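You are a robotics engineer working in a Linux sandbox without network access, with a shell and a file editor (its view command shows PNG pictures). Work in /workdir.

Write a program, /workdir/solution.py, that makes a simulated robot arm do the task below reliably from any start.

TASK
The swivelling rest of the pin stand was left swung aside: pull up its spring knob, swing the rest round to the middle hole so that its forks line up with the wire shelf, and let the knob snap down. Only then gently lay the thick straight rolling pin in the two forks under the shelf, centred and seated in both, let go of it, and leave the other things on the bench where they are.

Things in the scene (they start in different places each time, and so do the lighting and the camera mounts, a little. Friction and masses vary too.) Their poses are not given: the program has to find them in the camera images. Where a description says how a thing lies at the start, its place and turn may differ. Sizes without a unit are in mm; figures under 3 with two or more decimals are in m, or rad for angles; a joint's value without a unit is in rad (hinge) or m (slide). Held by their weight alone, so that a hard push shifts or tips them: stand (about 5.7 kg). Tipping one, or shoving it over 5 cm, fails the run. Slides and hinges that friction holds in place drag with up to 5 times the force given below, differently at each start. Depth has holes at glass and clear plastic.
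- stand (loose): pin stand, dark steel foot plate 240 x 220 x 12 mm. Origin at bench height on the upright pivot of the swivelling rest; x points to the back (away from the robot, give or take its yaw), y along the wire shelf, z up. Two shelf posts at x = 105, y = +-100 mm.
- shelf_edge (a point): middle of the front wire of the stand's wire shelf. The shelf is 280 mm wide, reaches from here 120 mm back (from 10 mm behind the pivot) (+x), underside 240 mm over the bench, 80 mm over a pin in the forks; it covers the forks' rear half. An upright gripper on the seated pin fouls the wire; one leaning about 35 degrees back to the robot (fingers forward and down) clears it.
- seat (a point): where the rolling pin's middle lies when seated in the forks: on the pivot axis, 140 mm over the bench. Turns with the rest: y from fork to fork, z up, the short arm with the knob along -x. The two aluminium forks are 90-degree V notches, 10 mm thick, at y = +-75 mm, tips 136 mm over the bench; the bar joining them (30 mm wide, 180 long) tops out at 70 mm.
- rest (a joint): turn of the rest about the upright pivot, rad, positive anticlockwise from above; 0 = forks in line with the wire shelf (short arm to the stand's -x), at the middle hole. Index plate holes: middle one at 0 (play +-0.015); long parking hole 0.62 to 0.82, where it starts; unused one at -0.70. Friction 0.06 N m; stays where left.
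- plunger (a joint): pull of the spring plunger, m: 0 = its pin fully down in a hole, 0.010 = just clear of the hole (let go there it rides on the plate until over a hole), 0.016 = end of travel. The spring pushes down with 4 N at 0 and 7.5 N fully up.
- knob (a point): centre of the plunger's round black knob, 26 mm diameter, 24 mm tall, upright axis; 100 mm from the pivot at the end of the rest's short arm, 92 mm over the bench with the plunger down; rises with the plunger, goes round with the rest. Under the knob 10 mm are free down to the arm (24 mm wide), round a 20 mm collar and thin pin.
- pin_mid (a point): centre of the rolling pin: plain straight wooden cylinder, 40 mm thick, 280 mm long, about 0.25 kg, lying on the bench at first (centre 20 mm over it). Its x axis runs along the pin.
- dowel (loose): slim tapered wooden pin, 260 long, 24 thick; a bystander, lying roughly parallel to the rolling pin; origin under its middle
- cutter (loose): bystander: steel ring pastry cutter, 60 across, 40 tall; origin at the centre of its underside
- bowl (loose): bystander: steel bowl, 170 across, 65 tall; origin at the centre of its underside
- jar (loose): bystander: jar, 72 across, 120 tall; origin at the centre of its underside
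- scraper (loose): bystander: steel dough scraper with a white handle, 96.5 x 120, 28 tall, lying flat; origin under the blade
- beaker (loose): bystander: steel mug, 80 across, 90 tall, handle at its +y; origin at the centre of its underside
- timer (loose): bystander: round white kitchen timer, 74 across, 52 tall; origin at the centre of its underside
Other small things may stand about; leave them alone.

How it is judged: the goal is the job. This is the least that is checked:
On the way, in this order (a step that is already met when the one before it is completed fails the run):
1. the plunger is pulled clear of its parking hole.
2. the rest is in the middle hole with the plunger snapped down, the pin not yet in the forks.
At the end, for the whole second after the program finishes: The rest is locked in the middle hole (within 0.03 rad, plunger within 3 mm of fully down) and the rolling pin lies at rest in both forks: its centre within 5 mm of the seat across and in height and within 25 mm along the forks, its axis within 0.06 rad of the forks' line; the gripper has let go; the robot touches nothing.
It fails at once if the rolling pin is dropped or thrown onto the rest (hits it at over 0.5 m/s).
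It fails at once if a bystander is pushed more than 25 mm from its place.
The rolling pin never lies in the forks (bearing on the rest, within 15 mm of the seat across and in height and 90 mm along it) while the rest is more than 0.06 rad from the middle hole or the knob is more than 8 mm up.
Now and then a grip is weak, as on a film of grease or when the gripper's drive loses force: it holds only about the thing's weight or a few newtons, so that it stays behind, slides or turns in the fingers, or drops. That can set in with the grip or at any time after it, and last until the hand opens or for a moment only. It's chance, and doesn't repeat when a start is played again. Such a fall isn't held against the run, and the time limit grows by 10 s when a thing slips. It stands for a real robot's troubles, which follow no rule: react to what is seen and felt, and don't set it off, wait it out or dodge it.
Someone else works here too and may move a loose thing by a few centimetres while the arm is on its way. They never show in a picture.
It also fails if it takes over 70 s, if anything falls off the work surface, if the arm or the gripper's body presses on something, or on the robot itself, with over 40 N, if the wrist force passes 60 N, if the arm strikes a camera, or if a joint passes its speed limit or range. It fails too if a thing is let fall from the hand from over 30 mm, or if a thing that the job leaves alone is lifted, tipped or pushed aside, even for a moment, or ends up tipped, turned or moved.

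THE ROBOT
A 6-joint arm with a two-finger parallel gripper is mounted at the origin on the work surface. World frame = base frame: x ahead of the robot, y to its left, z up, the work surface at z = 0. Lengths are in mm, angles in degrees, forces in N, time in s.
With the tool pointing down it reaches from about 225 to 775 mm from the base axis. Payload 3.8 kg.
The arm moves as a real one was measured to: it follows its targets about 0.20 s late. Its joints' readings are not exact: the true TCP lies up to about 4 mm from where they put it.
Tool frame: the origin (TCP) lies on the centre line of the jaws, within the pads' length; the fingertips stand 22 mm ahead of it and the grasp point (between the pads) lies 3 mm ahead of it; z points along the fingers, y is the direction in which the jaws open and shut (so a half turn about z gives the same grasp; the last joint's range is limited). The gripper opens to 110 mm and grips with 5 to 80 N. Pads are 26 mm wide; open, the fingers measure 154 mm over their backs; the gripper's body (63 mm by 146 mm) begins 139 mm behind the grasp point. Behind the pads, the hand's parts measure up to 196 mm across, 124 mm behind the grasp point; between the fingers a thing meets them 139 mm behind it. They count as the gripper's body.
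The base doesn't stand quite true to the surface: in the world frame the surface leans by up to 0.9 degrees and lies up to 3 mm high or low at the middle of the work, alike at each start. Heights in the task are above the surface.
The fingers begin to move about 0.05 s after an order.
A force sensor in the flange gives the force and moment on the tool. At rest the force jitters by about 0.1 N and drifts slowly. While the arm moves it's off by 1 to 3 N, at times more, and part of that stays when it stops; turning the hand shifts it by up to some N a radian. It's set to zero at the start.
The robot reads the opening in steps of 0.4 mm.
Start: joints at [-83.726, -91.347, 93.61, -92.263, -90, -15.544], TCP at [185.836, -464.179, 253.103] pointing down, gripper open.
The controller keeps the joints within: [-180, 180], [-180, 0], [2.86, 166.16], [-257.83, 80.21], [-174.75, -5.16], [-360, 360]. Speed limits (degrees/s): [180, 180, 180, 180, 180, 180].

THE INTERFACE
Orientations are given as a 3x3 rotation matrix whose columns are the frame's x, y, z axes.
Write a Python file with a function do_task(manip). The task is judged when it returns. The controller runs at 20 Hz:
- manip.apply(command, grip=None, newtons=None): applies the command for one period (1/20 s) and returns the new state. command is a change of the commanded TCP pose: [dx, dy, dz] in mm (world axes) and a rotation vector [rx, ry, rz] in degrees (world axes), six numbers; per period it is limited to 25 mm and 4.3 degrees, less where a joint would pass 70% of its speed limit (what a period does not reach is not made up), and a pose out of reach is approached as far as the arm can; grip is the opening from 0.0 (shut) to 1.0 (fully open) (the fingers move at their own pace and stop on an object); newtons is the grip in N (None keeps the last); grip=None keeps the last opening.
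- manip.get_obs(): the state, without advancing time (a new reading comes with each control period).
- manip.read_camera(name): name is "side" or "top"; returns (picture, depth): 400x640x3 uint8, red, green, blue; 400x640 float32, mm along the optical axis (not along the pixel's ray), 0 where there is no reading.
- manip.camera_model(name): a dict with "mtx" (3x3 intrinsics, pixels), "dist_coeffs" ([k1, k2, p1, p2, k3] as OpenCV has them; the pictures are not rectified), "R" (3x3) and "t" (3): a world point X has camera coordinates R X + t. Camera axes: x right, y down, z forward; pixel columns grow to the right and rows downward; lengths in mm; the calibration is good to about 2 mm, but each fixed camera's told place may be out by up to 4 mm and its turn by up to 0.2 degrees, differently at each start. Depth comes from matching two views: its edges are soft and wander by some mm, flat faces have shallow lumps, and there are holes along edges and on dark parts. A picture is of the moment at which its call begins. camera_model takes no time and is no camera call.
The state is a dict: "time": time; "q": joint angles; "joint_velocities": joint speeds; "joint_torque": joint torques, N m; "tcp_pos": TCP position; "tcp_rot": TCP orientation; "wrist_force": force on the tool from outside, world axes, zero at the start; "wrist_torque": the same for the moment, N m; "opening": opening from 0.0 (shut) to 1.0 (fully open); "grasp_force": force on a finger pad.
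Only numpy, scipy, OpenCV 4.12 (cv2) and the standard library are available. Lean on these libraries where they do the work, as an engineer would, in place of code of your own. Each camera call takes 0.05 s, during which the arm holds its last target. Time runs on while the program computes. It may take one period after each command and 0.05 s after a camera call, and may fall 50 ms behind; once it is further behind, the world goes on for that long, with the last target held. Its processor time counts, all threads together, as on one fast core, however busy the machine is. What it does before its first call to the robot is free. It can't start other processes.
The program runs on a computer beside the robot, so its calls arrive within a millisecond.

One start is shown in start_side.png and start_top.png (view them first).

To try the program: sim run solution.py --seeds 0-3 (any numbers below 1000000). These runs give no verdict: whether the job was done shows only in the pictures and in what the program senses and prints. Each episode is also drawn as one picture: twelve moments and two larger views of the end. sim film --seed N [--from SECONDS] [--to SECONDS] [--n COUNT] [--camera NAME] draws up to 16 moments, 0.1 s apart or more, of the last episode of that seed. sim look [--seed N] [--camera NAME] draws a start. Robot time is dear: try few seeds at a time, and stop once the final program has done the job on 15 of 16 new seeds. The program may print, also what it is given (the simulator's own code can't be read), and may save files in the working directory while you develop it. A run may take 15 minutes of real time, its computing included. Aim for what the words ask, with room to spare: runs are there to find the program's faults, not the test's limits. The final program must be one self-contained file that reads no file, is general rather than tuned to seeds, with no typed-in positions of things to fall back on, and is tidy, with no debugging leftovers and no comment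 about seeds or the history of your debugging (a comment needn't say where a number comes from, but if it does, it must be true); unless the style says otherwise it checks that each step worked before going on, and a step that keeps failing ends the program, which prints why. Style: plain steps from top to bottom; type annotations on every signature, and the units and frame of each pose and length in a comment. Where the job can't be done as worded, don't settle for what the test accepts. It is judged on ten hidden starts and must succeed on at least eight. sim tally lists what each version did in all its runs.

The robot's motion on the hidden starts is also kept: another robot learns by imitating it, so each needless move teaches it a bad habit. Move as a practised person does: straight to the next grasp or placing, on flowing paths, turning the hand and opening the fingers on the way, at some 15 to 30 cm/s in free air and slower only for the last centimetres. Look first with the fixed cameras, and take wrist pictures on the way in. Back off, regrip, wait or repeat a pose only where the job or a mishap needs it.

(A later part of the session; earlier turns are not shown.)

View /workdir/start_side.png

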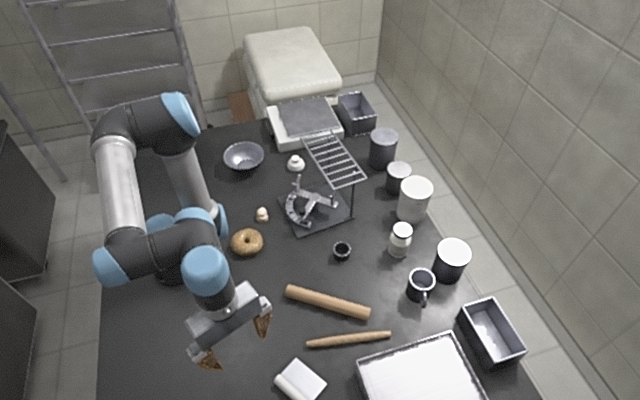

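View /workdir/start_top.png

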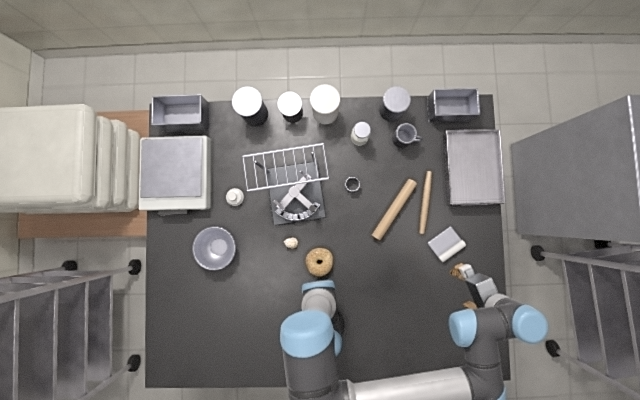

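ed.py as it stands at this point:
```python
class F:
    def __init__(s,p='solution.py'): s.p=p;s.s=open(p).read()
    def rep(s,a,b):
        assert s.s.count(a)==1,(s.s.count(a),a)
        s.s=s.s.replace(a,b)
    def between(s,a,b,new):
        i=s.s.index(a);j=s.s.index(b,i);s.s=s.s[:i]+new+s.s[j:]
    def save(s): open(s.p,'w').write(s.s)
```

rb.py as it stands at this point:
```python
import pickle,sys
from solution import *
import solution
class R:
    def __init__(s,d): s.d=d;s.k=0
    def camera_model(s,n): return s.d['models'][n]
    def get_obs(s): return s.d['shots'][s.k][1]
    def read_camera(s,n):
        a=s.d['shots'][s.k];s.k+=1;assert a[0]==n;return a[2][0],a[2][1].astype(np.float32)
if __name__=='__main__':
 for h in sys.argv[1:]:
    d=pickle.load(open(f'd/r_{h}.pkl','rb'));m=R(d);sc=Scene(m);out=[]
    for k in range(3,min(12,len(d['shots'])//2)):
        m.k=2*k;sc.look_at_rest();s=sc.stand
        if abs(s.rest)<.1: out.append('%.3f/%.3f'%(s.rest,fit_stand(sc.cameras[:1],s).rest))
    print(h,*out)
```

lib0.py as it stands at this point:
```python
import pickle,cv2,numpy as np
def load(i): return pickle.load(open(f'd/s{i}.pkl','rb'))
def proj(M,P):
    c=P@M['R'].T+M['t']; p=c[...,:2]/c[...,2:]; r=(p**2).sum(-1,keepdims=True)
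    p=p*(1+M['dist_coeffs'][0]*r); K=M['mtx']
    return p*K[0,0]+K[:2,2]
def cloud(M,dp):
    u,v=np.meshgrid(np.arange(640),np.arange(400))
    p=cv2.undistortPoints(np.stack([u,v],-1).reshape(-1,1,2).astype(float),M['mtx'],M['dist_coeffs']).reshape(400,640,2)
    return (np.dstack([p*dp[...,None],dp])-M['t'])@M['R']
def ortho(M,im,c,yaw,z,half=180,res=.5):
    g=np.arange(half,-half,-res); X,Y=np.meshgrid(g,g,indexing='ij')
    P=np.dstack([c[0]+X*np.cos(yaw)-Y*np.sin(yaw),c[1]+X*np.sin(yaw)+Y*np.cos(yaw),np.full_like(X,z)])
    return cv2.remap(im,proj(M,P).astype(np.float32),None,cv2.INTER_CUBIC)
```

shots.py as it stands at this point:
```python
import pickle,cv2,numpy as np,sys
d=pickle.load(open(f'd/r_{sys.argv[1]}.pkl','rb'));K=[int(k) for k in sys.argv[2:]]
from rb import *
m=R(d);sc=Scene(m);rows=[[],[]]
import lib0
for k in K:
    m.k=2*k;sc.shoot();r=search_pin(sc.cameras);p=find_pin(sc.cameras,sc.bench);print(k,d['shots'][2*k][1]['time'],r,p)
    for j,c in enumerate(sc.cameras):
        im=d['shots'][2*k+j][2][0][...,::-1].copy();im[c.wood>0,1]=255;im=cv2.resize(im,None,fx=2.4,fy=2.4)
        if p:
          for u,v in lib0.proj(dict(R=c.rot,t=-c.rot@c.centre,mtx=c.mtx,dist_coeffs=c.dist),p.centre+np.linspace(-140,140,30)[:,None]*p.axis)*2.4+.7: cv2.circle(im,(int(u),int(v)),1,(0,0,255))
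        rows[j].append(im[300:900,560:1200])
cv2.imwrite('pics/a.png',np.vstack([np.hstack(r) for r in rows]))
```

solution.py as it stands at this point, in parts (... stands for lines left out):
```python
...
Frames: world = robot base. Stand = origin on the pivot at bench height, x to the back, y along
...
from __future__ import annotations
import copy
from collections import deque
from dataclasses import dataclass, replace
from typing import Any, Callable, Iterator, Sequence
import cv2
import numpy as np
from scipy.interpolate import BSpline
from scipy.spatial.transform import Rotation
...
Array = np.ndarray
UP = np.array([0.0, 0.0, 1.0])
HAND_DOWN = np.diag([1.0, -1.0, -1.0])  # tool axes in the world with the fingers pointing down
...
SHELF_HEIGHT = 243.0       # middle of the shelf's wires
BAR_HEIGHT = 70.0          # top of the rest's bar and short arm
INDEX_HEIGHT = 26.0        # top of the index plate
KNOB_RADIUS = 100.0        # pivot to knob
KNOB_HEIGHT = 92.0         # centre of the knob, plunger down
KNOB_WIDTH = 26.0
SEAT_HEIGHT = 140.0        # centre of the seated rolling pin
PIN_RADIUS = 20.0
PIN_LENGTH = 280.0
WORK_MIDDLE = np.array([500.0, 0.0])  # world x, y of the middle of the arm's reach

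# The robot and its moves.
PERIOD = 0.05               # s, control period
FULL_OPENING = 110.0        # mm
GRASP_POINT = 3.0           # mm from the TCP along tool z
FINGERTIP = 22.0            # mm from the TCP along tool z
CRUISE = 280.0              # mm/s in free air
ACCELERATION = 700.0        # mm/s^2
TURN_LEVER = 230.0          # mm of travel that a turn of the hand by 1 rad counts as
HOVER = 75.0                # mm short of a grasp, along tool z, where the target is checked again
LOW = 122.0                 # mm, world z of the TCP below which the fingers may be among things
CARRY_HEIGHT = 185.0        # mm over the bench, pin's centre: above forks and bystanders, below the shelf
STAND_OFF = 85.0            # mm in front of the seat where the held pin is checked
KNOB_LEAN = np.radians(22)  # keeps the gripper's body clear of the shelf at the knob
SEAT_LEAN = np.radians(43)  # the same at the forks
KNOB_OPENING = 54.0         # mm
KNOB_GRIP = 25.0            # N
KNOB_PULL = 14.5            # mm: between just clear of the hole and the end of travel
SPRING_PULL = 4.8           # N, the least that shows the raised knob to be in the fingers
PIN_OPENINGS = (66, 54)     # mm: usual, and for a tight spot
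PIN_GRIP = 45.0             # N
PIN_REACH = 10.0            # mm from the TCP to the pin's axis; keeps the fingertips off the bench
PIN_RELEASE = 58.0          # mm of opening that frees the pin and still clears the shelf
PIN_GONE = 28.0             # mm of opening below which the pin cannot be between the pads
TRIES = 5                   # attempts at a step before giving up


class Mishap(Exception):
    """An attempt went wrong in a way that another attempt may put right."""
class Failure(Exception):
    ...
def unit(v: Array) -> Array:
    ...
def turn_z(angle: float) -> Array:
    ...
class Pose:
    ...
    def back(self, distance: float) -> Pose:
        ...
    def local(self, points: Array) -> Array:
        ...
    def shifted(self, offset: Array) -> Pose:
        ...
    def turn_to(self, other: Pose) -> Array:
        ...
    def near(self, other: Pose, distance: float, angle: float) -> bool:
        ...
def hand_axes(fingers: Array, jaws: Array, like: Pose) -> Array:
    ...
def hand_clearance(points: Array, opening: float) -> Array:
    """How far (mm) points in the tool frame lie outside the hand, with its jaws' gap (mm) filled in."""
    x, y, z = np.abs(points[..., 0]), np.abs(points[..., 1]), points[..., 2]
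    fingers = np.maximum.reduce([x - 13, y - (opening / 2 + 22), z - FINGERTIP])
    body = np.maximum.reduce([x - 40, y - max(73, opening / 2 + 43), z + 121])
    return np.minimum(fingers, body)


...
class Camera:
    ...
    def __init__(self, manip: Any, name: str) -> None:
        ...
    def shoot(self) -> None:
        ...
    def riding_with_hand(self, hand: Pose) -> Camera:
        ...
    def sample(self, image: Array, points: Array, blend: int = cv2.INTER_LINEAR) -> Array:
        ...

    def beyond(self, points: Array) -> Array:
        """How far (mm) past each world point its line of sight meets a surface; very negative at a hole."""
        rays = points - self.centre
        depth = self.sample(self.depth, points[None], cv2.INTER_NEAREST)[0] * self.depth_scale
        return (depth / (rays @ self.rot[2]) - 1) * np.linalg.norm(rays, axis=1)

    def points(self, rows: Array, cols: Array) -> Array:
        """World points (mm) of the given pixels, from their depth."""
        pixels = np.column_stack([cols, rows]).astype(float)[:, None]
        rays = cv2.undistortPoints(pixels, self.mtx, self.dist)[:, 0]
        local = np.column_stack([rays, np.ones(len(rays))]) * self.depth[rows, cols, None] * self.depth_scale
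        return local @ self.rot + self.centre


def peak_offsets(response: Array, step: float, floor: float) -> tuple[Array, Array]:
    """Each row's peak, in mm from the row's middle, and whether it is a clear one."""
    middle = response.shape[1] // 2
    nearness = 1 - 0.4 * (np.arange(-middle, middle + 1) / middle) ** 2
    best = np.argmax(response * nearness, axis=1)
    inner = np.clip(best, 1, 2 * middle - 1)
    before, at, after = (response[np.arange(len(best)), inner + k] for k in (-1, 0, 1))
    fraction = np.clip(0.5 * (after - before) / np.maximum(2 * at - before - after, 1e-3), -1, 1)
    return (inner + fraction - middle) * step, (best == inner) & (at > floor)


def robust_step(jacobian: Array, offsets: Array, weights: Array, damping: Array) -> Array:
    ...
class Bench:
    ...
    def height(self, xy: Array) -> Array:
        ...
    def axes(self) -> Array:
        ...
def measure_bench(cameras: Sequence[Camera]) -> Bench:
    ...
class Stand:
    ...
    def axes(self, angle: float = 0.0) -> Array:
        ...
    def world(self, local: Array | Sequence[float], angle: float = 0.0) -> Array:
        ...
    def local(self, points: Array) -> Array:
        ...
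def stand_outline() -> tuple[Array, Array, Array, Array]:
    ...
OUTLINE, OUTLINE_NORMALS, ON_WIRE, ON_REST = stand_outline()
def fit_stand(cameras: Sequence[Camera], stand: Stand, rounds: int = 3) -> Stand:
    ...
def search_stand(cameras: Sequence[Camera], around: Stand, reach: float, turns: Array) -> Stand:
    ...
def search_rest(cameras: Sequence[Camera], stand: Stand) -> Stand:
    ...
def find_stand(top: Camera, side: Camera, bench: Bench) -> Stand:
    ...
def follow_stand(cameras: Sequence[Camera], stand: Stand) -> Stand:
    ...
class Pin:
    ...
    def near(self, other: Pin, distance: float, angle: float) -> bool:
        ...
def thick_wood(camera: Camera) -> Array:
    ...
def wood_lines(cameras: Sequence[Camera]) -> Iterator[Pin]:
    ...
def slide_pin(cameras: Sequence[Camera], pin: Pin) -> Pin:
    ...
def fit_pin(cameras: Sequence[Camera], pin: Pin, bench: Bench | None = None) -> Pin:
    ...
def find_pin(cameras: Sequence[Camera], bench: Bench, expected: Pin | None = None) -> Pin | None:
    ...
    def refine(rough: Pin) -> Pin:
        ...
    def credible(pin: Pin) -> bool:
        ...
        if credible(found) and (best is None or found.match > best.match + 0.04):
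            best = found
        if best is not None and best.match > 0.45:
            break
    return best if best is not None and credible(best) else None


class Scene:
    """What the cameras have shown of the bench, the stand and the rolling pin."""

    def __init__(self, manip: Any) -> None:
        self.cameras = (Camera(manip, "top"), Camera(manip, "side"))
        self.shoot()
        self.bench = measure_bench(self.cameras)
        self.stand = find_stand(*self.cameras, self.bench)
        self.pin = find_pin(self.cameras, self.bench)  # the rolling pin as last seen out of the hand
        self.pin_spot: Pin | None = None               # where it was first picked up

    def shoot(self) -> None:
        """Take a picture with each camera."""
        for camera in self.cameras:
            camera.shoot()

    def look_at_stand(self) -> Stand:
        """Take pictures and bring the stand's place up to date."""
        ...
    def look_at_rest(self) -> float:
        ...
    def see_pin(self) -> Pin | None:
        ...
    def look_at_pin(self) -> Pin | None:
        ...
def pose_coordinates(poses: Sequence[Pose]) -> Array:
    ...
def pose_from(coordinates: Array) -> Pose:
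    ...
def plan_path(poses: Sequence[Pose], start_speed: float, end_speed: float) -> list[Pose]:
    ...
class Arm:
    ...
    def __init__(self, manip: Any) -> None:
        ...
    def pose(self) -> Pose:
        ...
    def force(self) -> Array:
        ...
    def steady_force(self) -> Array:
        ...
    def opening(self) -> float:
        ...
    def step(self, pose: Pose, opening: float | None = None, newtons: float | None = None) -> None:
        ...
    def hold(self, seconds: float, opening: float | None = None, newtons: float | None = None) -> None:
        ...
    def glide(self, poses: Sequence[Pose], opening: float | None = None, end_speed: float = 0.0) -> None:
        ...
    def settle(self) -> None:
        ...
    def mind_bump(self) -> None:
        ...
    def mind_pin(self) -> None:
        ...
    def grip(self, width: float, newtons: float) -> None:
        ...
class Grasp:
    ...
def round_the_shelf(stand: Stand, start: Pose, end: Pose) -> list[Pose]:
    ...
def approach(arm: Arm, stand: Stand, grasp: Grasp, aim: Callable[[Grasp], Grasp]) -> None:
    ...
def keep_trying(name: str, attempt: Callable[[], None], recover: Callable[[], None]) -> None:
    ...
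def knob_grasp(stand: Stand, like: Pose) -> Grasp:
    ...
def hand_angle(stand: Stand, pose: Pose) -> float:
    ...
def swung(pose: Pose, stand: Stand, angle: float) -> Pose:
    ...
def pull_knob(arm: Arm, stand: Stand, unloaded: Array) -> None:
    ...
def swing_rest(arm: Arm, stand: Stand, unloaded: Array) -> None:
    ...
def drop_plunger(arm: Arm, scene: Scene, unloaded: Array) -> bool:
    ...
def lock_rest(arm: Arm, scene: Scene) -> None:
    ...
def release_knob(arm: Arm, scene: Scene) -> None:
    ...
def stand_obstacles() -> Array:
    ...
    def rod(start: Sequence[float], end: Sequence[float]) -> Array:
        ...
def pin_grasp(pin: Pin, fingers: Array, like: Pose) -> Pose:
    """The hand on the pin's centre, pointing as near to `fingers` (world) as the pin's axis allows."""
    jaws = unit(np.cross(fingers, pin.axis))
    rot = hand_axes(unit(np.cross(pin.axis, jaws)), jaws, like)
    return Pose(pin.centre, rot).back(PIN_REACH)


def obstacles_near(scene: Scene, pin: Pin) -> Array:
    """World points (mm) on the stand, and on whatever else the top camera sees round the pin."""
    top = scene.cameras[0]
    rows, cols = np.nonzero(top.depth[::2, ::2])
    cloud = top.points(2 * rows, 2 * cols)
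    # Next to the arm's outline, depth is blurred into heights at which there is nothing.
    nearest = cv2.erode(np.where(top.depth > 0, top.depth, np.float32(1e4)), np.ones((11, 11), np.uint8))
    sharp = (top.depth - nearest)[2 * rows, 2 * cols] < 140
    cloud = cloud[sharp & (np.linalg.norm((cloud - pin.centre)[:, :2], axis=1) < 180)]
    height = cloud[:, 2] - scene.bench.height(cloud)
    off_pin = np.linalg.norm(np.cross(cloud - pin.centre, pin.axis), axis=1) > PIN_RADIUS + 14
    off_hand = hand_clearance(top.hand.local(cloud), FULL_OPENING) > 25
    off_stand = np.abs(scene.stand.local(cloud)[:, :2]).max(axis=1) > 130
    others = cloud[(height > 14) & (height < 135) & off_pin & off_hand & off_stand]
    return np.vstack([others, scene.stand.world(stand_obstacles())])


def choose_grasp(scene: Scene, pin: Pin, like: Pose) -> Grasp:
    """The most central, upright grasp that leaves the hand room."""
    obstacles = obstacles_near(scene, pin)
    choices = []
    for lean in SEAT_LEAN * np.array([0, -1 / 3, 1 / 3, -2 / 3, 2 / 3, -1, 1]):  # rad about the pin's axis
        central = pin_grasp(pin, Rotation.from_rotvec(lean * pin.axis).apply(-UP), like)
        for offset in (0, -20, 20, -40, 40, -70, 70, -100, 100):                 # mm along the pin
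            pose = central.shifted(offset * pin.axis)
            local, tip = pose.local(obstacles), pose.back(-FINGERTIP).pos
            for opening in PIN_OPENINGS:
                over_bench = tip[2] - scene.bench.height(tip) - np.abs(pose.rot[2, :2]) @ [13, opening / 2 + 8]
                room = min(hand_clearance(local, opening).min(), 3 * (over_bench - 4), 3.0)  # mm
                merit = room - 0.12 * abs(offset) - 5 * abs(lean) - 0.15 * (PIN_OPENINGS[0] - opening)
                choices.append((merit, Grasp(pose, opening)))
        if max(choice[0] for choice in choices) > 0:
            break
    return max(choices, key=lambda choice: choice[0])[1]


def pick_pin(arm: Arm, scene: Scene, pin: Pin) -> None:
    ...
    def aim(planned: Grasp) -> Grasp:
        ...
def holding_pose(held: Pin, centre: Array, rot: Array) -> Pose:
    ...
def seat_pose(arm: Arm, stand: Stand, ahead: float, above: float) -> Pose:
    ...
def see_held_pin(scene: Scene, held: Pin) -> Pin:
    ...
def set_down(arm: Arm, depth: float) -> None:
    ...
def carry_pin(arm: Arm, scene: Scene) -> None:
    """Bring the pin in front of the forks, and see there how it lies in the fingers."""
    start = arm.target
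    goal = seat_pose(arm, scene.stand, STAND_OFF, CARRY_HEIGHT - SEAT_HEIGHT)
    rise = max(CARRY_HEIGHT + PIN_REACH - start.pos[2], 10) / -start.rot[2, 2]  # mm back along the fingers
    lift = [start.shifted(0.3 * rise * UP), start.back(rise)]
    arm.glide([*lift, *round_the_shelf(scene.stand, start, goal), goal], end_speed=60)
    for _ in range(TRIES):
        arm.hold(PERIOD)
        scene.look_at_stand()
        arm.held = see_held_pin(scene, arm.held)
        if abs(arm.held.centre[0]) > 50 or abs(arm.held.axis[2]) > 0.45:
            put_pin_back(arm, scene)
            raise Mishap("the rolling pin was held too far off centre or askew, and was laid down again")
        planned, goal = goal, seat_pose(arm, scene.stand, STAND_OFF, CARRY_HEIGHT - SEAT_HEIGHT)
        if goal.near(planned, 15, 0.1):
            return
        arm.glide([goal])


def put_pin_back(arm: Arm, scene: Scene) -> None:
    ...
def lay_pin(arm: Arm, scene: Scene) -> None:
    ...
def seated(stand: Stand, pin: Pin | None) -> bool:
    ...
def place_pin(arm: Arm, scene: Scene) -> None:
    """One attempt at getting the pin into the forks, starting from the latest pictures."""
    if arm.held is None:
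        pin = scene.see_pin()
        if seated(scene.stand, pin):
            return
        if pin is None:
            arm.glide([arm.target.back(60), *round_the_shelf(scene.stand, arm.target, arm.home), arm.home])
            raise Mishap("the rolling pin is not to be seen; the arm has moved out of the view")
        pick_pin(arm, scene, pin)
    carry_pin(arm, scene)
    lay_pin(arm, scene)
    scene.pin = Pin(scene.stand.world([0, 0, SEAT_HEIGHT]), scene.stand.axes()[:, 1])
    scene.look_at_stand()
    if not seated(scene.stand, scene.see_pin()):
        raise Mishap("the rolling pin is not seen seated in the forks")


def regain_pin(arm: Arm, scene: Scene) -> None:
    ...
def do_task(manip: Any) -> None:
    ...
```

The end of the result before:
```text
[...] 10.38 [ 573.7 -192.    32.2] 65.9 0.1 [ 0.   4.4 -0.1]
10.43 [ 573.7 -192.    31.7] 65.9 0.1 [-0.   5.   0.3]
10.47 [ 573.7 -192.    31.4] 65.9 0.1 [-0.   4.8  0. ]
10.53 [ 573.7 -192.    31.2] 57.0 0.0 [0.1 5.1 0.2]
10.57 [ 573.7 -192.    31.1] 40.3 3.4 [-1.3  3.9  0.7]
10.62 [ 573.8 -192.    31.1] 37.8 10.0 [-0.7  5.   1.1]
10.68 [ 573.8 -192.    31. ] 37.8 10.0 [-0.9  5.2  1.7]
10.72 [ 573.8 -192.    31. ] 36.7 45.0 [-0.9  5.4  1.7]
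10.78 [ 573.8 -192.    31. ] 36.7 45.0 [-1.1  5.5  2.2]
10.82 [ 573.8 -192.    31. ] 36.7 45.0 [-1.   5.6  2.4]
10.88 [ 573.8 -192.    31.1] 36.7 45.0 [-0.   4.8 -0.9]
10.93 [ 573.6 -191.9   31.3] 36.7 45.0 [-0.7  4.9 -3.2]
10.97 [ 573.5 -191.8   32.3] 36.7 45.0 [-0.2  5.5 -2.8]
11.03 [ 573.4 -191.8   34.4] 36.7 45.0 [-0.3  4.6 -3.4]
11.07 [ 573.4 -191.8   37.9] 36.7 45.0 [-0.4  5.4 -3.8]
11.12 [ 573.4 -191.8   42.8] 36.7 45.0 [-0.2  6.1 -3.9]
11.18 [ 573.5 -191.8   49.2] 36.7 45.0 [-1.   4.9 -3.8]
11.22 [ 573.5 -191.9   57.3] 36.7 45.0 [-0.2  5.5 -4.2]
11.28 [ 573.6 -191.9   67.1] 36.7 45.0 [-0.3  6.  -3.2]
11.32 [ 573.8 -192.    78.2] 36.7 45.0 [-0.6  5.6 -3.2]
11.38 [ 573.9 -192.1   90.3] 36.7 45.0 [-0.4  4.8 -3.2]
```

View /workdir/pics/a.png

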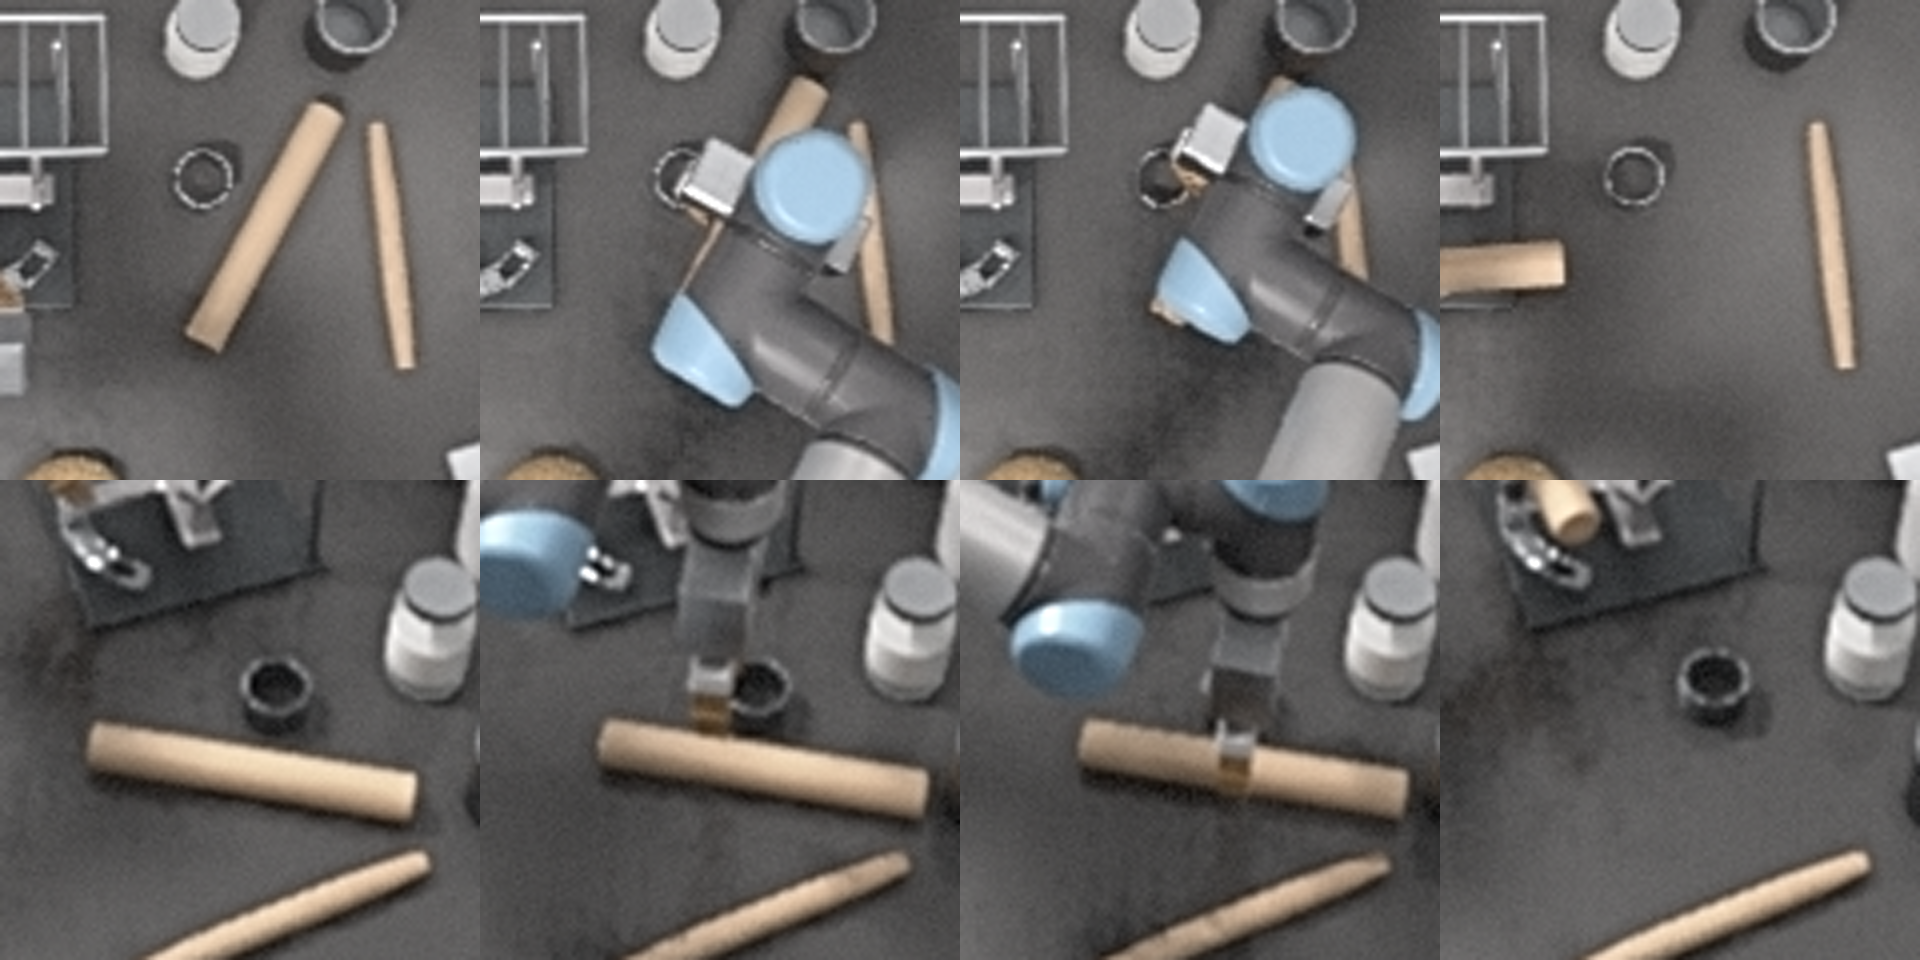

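```bash
cd /workdir; python3 - <<'E'
from ed import F
f=F()
f.between("    def points(self, rows","\n\ndef peak_offsets",'''    def rays(self, rows: Array, cols: Array) -> Array:
        """World step (mm) along each given pixel's line of sight per mm of its depth reading."""
        pixels = np.column_stack([cols, rows]).astype(float)[:, None]
        flat = cv2.undistortPoints(pixels, self.mtx, self.dist)[:, 0]
        return self.depth_scale * np.column_stack([flat, np.ones(len(flat))]) @ self.rot

    def points(self, rows: Array, cols: Array) -> Array:
        """World points (mm) of the given pixels, from their depth."""
        return self.centre + self.rays(rows, cols) * self.depth[rows, cols, None]
''')
f.rep("y - (opening / 2 + 22)","y - (opening / 2 + 24)")
f.rep('''class Scene:''','''def find_clutter(top: Camera, stand: Stand, pin: Pin) -> Array:
    """World points (mm) on the low things that stand on the bench, other than the stand and the pin."""
    # Thin steel rims hardly show in depth, but they are fine bright lines in the picture.
    rim = cv2.morphologyEx(top.grey, cv2.MORPH_TOPHAT, np.ones((5, 5), np.uint8)) > 20
    sparse = np.zeros_like(rim)
    sparse[::2, ::2] = top.depth[::2, ::2] > 0
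    rows, cols = np.nonzero(rim | sparse)
    rays = top.rays(rows, cols)
    depth = np.where(rim[rows, cols], (RIM_HEIGHT - top.centre[2]) / rays[:, 2], top.depth[rows, cols])
    cloud = top.centre + rays * depth[:, None]
    # Leave out the arm and its blurred outline, and rims that belong to things lower than the bench.
    nearest = cv2.erode(np.where(top.depth > 0, top.depth, np.float32(1e4)), np.ones((9, 9), np.uint8))
    highest = top.centre[2] + rays[:, 2] * nearest[rows, cols]
    cloud = cloud[(highest > -15) & (highest < 140) & (cloud[:, 2] - stand.bench.height(cloud) > 14)]
    spokes = cloud - pin.centre
    on_pin = ((np.linalg.norm(np.cross(spokes, pin.axis), axis=1) < PIN_RADIUS + 14)
              & (np.abs(spokes @ pin.axis) < PIN_LENGTH / 2 + 14))
    on_stand = np.abs(stand.local(cloud)[:, :2]).max(axis=1) < 130
    on_hand = hand_clearance(top.hand.local(cloud), FULL_OPENING) < 25
    return cloud[~(on_pin | on_stand | on_hand)]


class Scene:''')
f.rep("PIN_LENGTH = 280.0\n","PIN_LENGTH = 280.0\nRIM_HEIGHT = 40.0          # the ring cutter's rim\n")
f.rep('''first picked up
''','''first picked up
        self.clutter = np.zeros((0, 3))                # world points (mm) on bystanders
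        self.note_clutter()

    def note_clutter(self) -> None:
        """Remember the bystanders in the latest top picture; the arm will hide them at the grasp."""
        if self.pin is not None:
            self.clutter = np.vstack([self.clutter, find_clutter(self.cameras[0], self.stand, self.pin)])
''')
f.between("def obstacles_near","def choose_grasp","")
f.rep("    obstacles = obstacles_near(scene, pin)\n","""    near = np.linalg.norm((scene.clutter - pin.centre)[:, :2], axis=1) < 180
    obstacles = np.vstack([scene.clutter[near], scene.stand.world(stand_obstacles())])
""")
f.rep("3 * (over_bench - 4), 3.0)  # mm","3 * (over_bench - 4), 6.0)  # mm")
f.rep('''                choices.append((merit, Grasp(pose, opening)))''','''                choices.append((merit - 12 * (abs(offset) > OFF_CENTRE), Grasp(pose, opening)))''')
f.rep("abs(arm.held.centre[0]) > 50","abs(arm.held.centre[0]) > OFF_CENTRE")
f.rep("PIN_RELEASE =","OFF_CENTRE = 50.0           # mm along the pin beyond which the fingers would foul a fork\nPIN_RELEASE =")
f.rep('''        pick_pin(arm, scene, pin)
''','''        if scene.pin_spot is None:
            scene.note_clutter()
        pick_pin(arm, scene, pin)
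''')
f.save()
E
cat > cl.py <<'E'
import pickle,glob,time
from rb import *
import lib0
np.set_printoptions(precision=0,suppress=True)
T=[]
for p in sorted(glob.glob('d/r_*.pkl')):
    d=pickle.load(open(p,'rb'));m=R(d);sc=Scene(m);m.k=8 if len(d['shots'])>12 else 6;sc.shoot();pin=sc.see_pin()
    t=time.process_time();sc.note_clutter();t1=time.process_time()
    c=sc.cameras[0];im=cv2.resize(d['shots'][m.k-2][2][0][...,::-1],None,fx=3,fy=3)
    if 'e3596e' in p: m.k=10;sc.shoot();pin=sc.see_pin()
    t2=time.process_time();g=choose_grasp(sc,pin,c.hand);t3=time.process_time()
    print(p[4:10],g.pose.local(pin.centre),g.opening,'%.3f %.3f'%(t1-t,t3-t2))
    MM=dict(R=c.rot,t=-c.rot@c.centre,mtx=c.mtx,dist_coeffs=c.dist)
    for u,v in lib0.proj(MM,sc.clutter)*3+1:
        if 0<=u<1920 and 0<=v<1200: im[int(v),int(u)]=(0,0,255)
    q=g.pose.pos+np.array([(x,y*(g.opening/2+24),0) for x,y in ((13,1),(13,-1),(-13,-1),(-13,1))])@g.pose.rot.T
    cv2.polylines(im,[(lib0.proj(MM,q)*3+1).astype(np.int32)],True,(0,255,0))
    u,v=(lib0.proj(MM,pin.centre)*3).astype(int);im=im[v-160:v+160,u-190:u+130].copy();cv2.putText(im,p[4:10],(3,15),0,.5,(0,255,255));T.append(im)
T=T[:24]+[T[0]*0]*(24-len(T[:24]))
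cv2.imwrite('pics/a.png',np.vstack([np.hstack(T[i:i+6]) for i in range(0,24,6)]))
E
OMP_NUM_THREADS=1 python3 cl.py
```

View /workdir/pics/a.png

```text
0eff6d [ 0. -0. 10.] 66 0.012 0.002
37cd82 [-0.  0. 10.] 66 0.012 0.002
4c2797 [ 0. -0. 10.] 66 0.011 0.002
50ce8a [-0.  0. 10.] 66 0.011 0.002
513309 [-0. -0. 10.] 66 0.011 0.002
601d14 [ 0. -0. 10.] 66 0.012 0.003
648bf2 [-0.  0. 10.] 66 0.012 0.002
657cde [-0. -0. 10.] 66 0.011 0.002
662cdd [ 0.  0. 10.] 66 0.010 0.002
67376e [ 0.  0. 10.] 66 0.013 0.003
6e73da [-0.  0. 10.] 66 0.011 0.002
8361b2 [ 0.  0. 10.] 66 0.015 0.003
a04c55 [ 0.  0. 10.] 66 0.015 0.003
c0ca29 [ 0.  0. 10.] 66 0.011 0.002
c6d166 [-0. -0. 10.] 66 0.011 0.002
c7e7a6 [ 0. -0. 10.] 66 0.011 0.002
ca95b4 [-0.  0. 10.] 66 0.011 0.002
d5b1f3 [ 0. -0. 10.] 66 0.011 0.002
e3596e [-40.  -0.  10.] 66 0.012 0.002
e5e83d [ 0.  0. 10.] 66 0.010 0.002
ed75a3 [ 0. -0. 10.] 66 0.013 0.003
f1079f [ 0. -0. 10.] 66 0.011 0.002
f25990 [-0.  0. 10.] 66 0.011 0.003
f9678e [40.  0. 10.] 66 0.014 0.003
```

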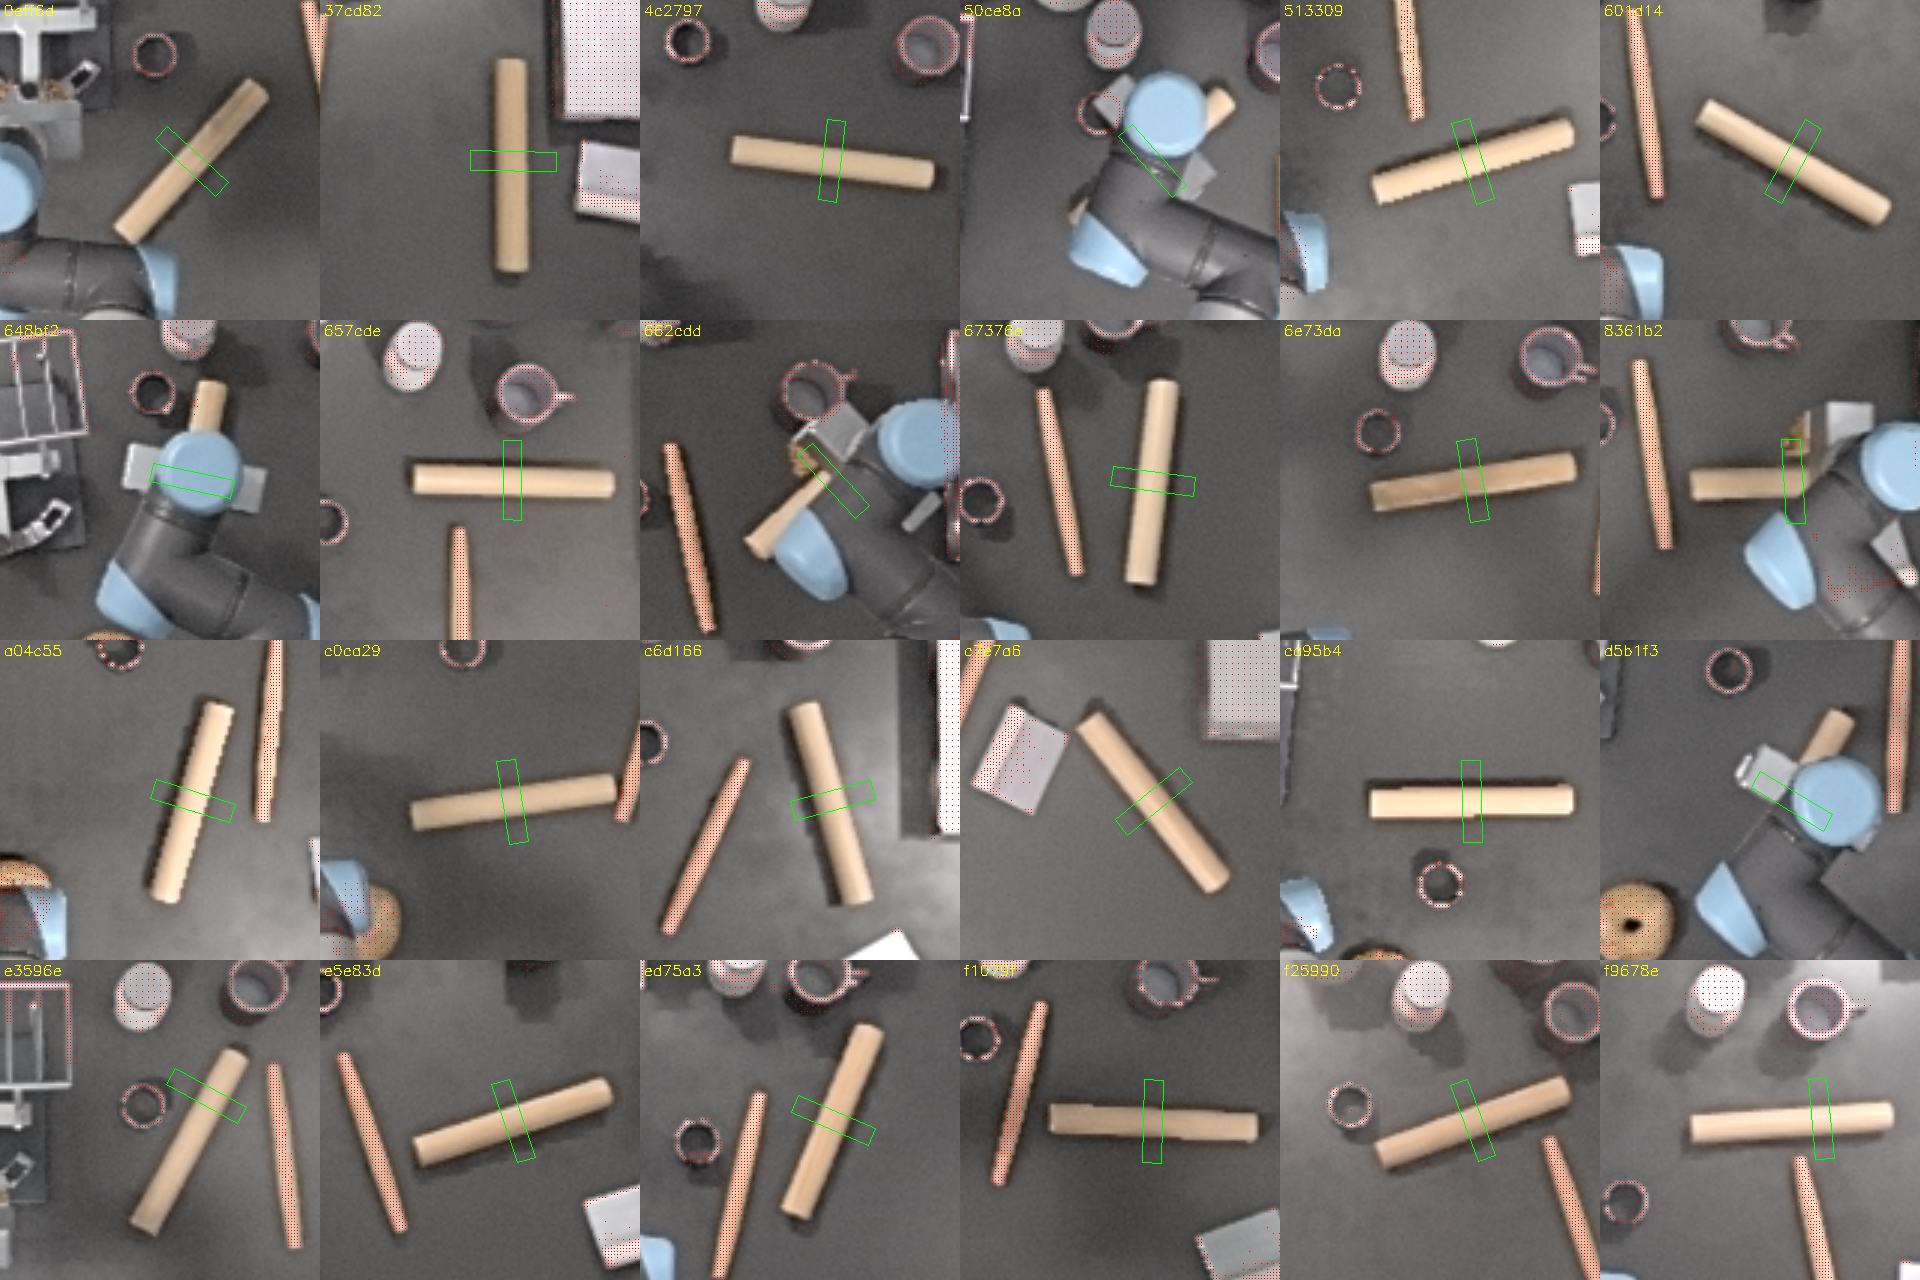

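```bash
cd /workdir; awk 'length>120{print FNR": "length}' solution.py; sim run solution.py --seeds 1006 | grep -v drawn; sim run solution.py --seeds 2000-2007 | grep -v -e drawn -e printed; sim tally solution.py | tail -1
```

```text
seed 1006: ran (18.34 s, 0.19 s of it while the program computed)
  peaks (forces smoothed over 0.04 s; joint_speed as a share of its limit): {'wrist_N': 10.95, 'joint_speed': 0.48}; upsets: ['pin was moved 27 mm at 8.7 s']
  printed:
    The rest is locked and the rolling pin lies in its forks.
1 run
seed 2000: ran (17.78 s, 0.18 s of it while the program computed)
  peaks (forces smoothed over 0.04 s; joint_speed as a share of its limit): {'wrist_N': 10.55, 'joint_speed': 0.5}; upsets: ['pin was moved 18 mm at 1.5 s']
    The rest is locked and the rolling pin lies in its forks.
seed 2001: ran (18.16 s, 0.16 s of it while the program computed)
  peaks (forces smoothed over 0.04 s; joint_speed as a share of its limit): {'wrist_N': 11.0, 'joint_speed': 0.35}
    The rest is locked and the rolling pin lies in its forks.
seed 2002: ran (19.33 s, 0.13 s of it while the program computed)
  peaks (forces smoothed over 0.04 s; joint_speed as a share of its limit): {'wrist_N': 11.88, 'joint_speed': 0.5}
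    The rest is locked and the rolling pin lies in its forks.
seed 2003: ran (19.44 s, 0.24 s of it while the program computed)
  peaks (forces smoothed over 0.04 s; joint_speed as a share of its limit): {'wrist_N': 10.82, 'joint_speed': 0.35}
    The rest is locked and the rolling pin lies in its forks.
seed 2004: ran (22.22 s, 0.32 s of it while the program computed)
  peaks (forces smoothed over 0.04 s; joint_speed as a share of its limit): {'wrist_N': 11.16, 'joint_speed': 0.35}; upsets: ['pin was moved 35 mm at 9.1 s']
    Placing the pin: the rolling pin slipped out of the fingers
    The rest is locked and the rolling pin lies in its forks.
seed 2005: ran (19.18 s, 0.13 s of it while the program computed)
  peaks (forces smoothed over 0.04 s; joint_speed as a share of its limit): {'wrist_N': 12.03, 'joint_speed': 0.4}; upsets: ['pin was moved 27 mm at 9.5 s']
    The rest is locked and the rolling pin lies in its forks.
seed 2006: ran (18.16 s, 0.26 s of it while the program computed)
  peaks (forces smoothed over 0.04 s; joint_speed as a share of its limit): {'wrist_N': 9.36, 'joint_speed': 0.39}; upsets: ['pin was moved 24 mm at 8.7 s']
    The rest is locked and the rolling pin lies in its forks.
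seed 2007: ran (18.83 s, 0.13 s of it while the program computed)
  peaks (forces smoothed over 0.04 s; joint_speed as a share of its limit): {'wrist_N': 9.84, 'joint_speed': 0.33}; upsets: ['pin was moved 34 mm at 1.0 s']
    The rest is locked and the rolling pin lies in its forks.
8 run
version 16, solution.py as it stands: 9 runs, on seeds 1006,2000-2007; peak wrist force 12 N, highest fall 0 mm, largest shift of a thing to be left alone 2 mm
```

```bash
cd /workdir; sim run solution.py --seeds 2008-2015 | grep -v -e drawn -e printed; sim tally solution.py | tail -1
for s in $(seq 2000 2015); do sim film --seed $s --n 2 --camera top; done | awk '{print $2}' > fl; python3 - <<'E'
import cv2,numpy as np
T=[]
for s,p in enumerate(open('fl').read().split()):
    im=cv2.imread(p);a,b=im[:,:600],im[:,600:]
    ga,gb=[cv2.cvtColor(x,cv2.COLOR_BGR2GRAY) for x in (a,b)]
    o=np.dstack([gb,gb,ga])[100:340,140:480];o=cv2.resize(o,None,fx=1.45,fy=1.45,interpolation=cv2.INTER_CUBIC)
    cv2.putText(o,str(2000+s),(5,20),0,.7,(0,255,0),2);T.append(o)
cv2.imwrite('pics/a.png',np.vstack([np.hstack(T[i:i+4]) for i in range(0,16,4)]))
E
```

View /workdir/pics/a.png

```text
seed 2008: ran (20.18 s, 0.23 s of it while the program computed)
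  peaks (forces smoothed over 0.04 s; joint_speed as a share of its limit): {'wrist_N': 8.64, 'joint_speed': 0.36}
    The rest is locked and the rolling pin lies in its forks.
seed 2009: ran (19.12 s, 0.28 s of it while the program computed)
  peaks (forces smoothed over 0.04 s; joint_speed as a share of its limit): {'wrist_N': 11.46, 'joint_speed': 0.42}; upsets: ['pin was moved 31 mm at 9.1 s']
    The rest is locked and the rolling pin lies in its forks.
seed 2010: ran (18.64 s, 0.29 s of it while the program computed)
  peaks (forces smoothed over 0.04 s; joint_speed as a share of its limit): {'wrist_N': 12.82, 'joint_speed': 0.39}
    The rest is locked and the rolling pin lies in its forks.
seed 2011: ran (17.47 s, 0.22 s of it while the program computed)
  peaks (forces smoothed over 0.04 s; joint_speed as a share of its limit): {'wrist_N': 11.35, 'joint_speed': 0.41}; upsets: ['pin was moved 30 mm at 8.4 s']
    The rest is locked and the rolling pin lies in its forks.
seed 2012: ran (17.84 s, 0.14 s of it while the program computed)
  peaks (forces smoothed over 0.04 s; joint_speed as a share of its limit): {'wrist_N': 11.98, 'joint_speed': 0.4}
    The rest is locked and the rolling pin lies in its forks.
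seed 2013: ran (17.4 s, 0.15 s of it while the program computed)
  peaks (forces smoothed over 0.04 s; joint_speed as a share of its limit): {'wrist_N': 9.53, 'joint_speed': 0.35}; upsets: ['pin was moved 24 mm at 2.0 s']
    The rest is locked and the rolling pin lies in its forks.
seed 2014: ran (18.65 s, 0.15 s of it while the program computed)
  peaks (forces smoothed over 0.04 s; joint_speed as a share of its limit): {'wrist_N': 9.14, 'joint_speed': 0.39}; upsets: ['pin was moved 28 mm at 2.6 s']
    The rest is locked and the rolling pin lies in its forks.
seed 2015: ran (17.69 s, 0.14 s of it while the program computed)
  peaks (forces smoothed over 0.04 s; joint_speed as a share of its limit): {'wrist_N': 9.79, 'joint_speed': 0.33}; upsets: ['pin was moved 31 mm at 1.8 s']
    The rest is locked and the rolling pin lies in its forks.
8 run
version 16, solution.py as it stands: 17 runs, on seeds 1006,2000-2015; peak wrist force 13 N, highest fall 0 mm, largest shift of a thing to be left alone 2 mm
```

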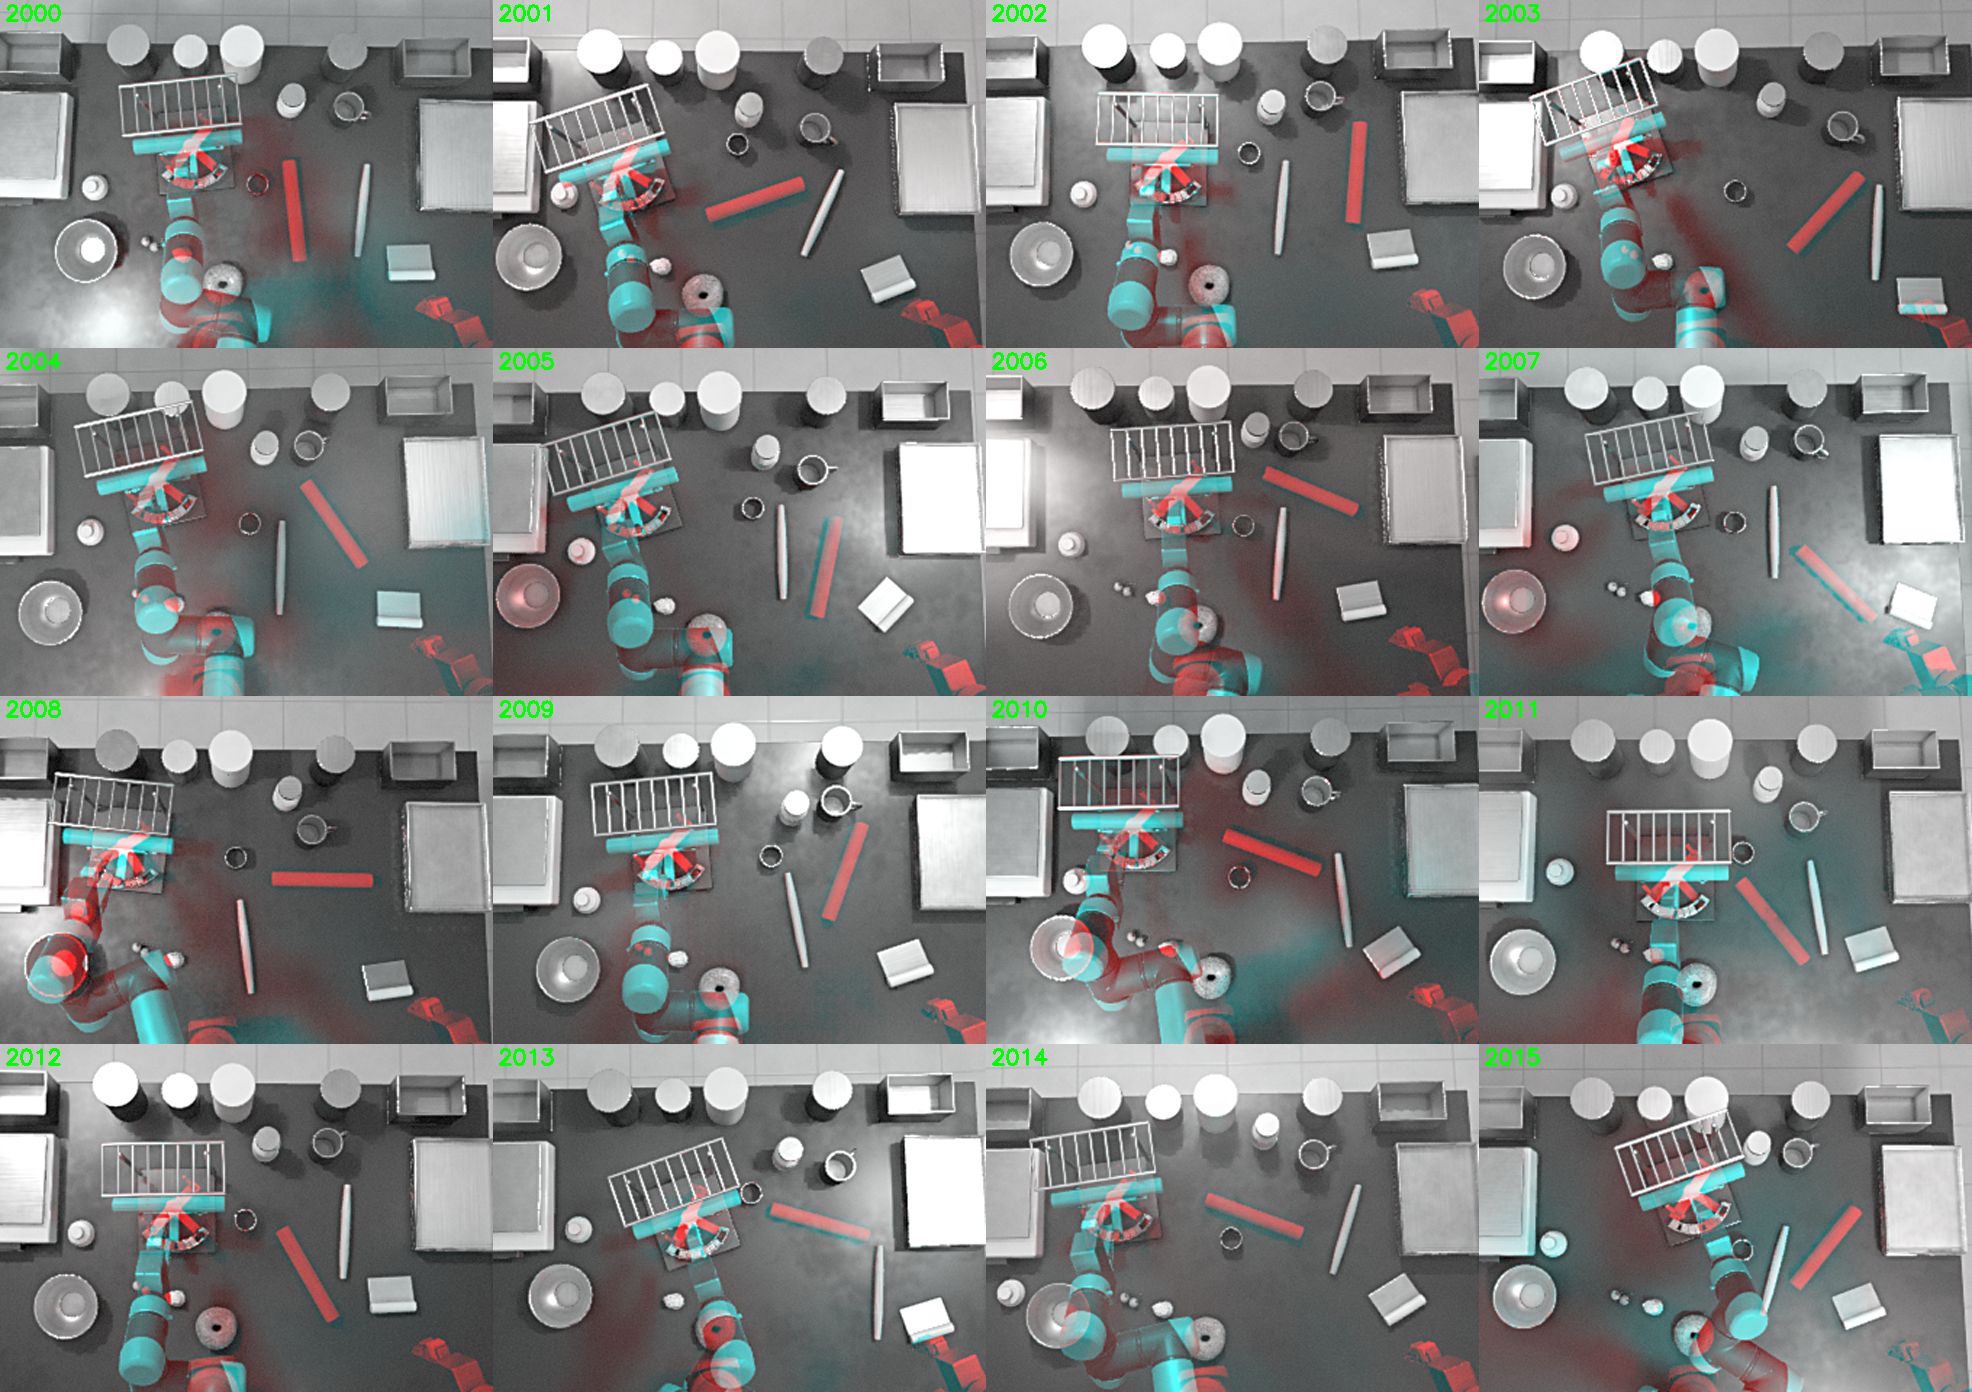

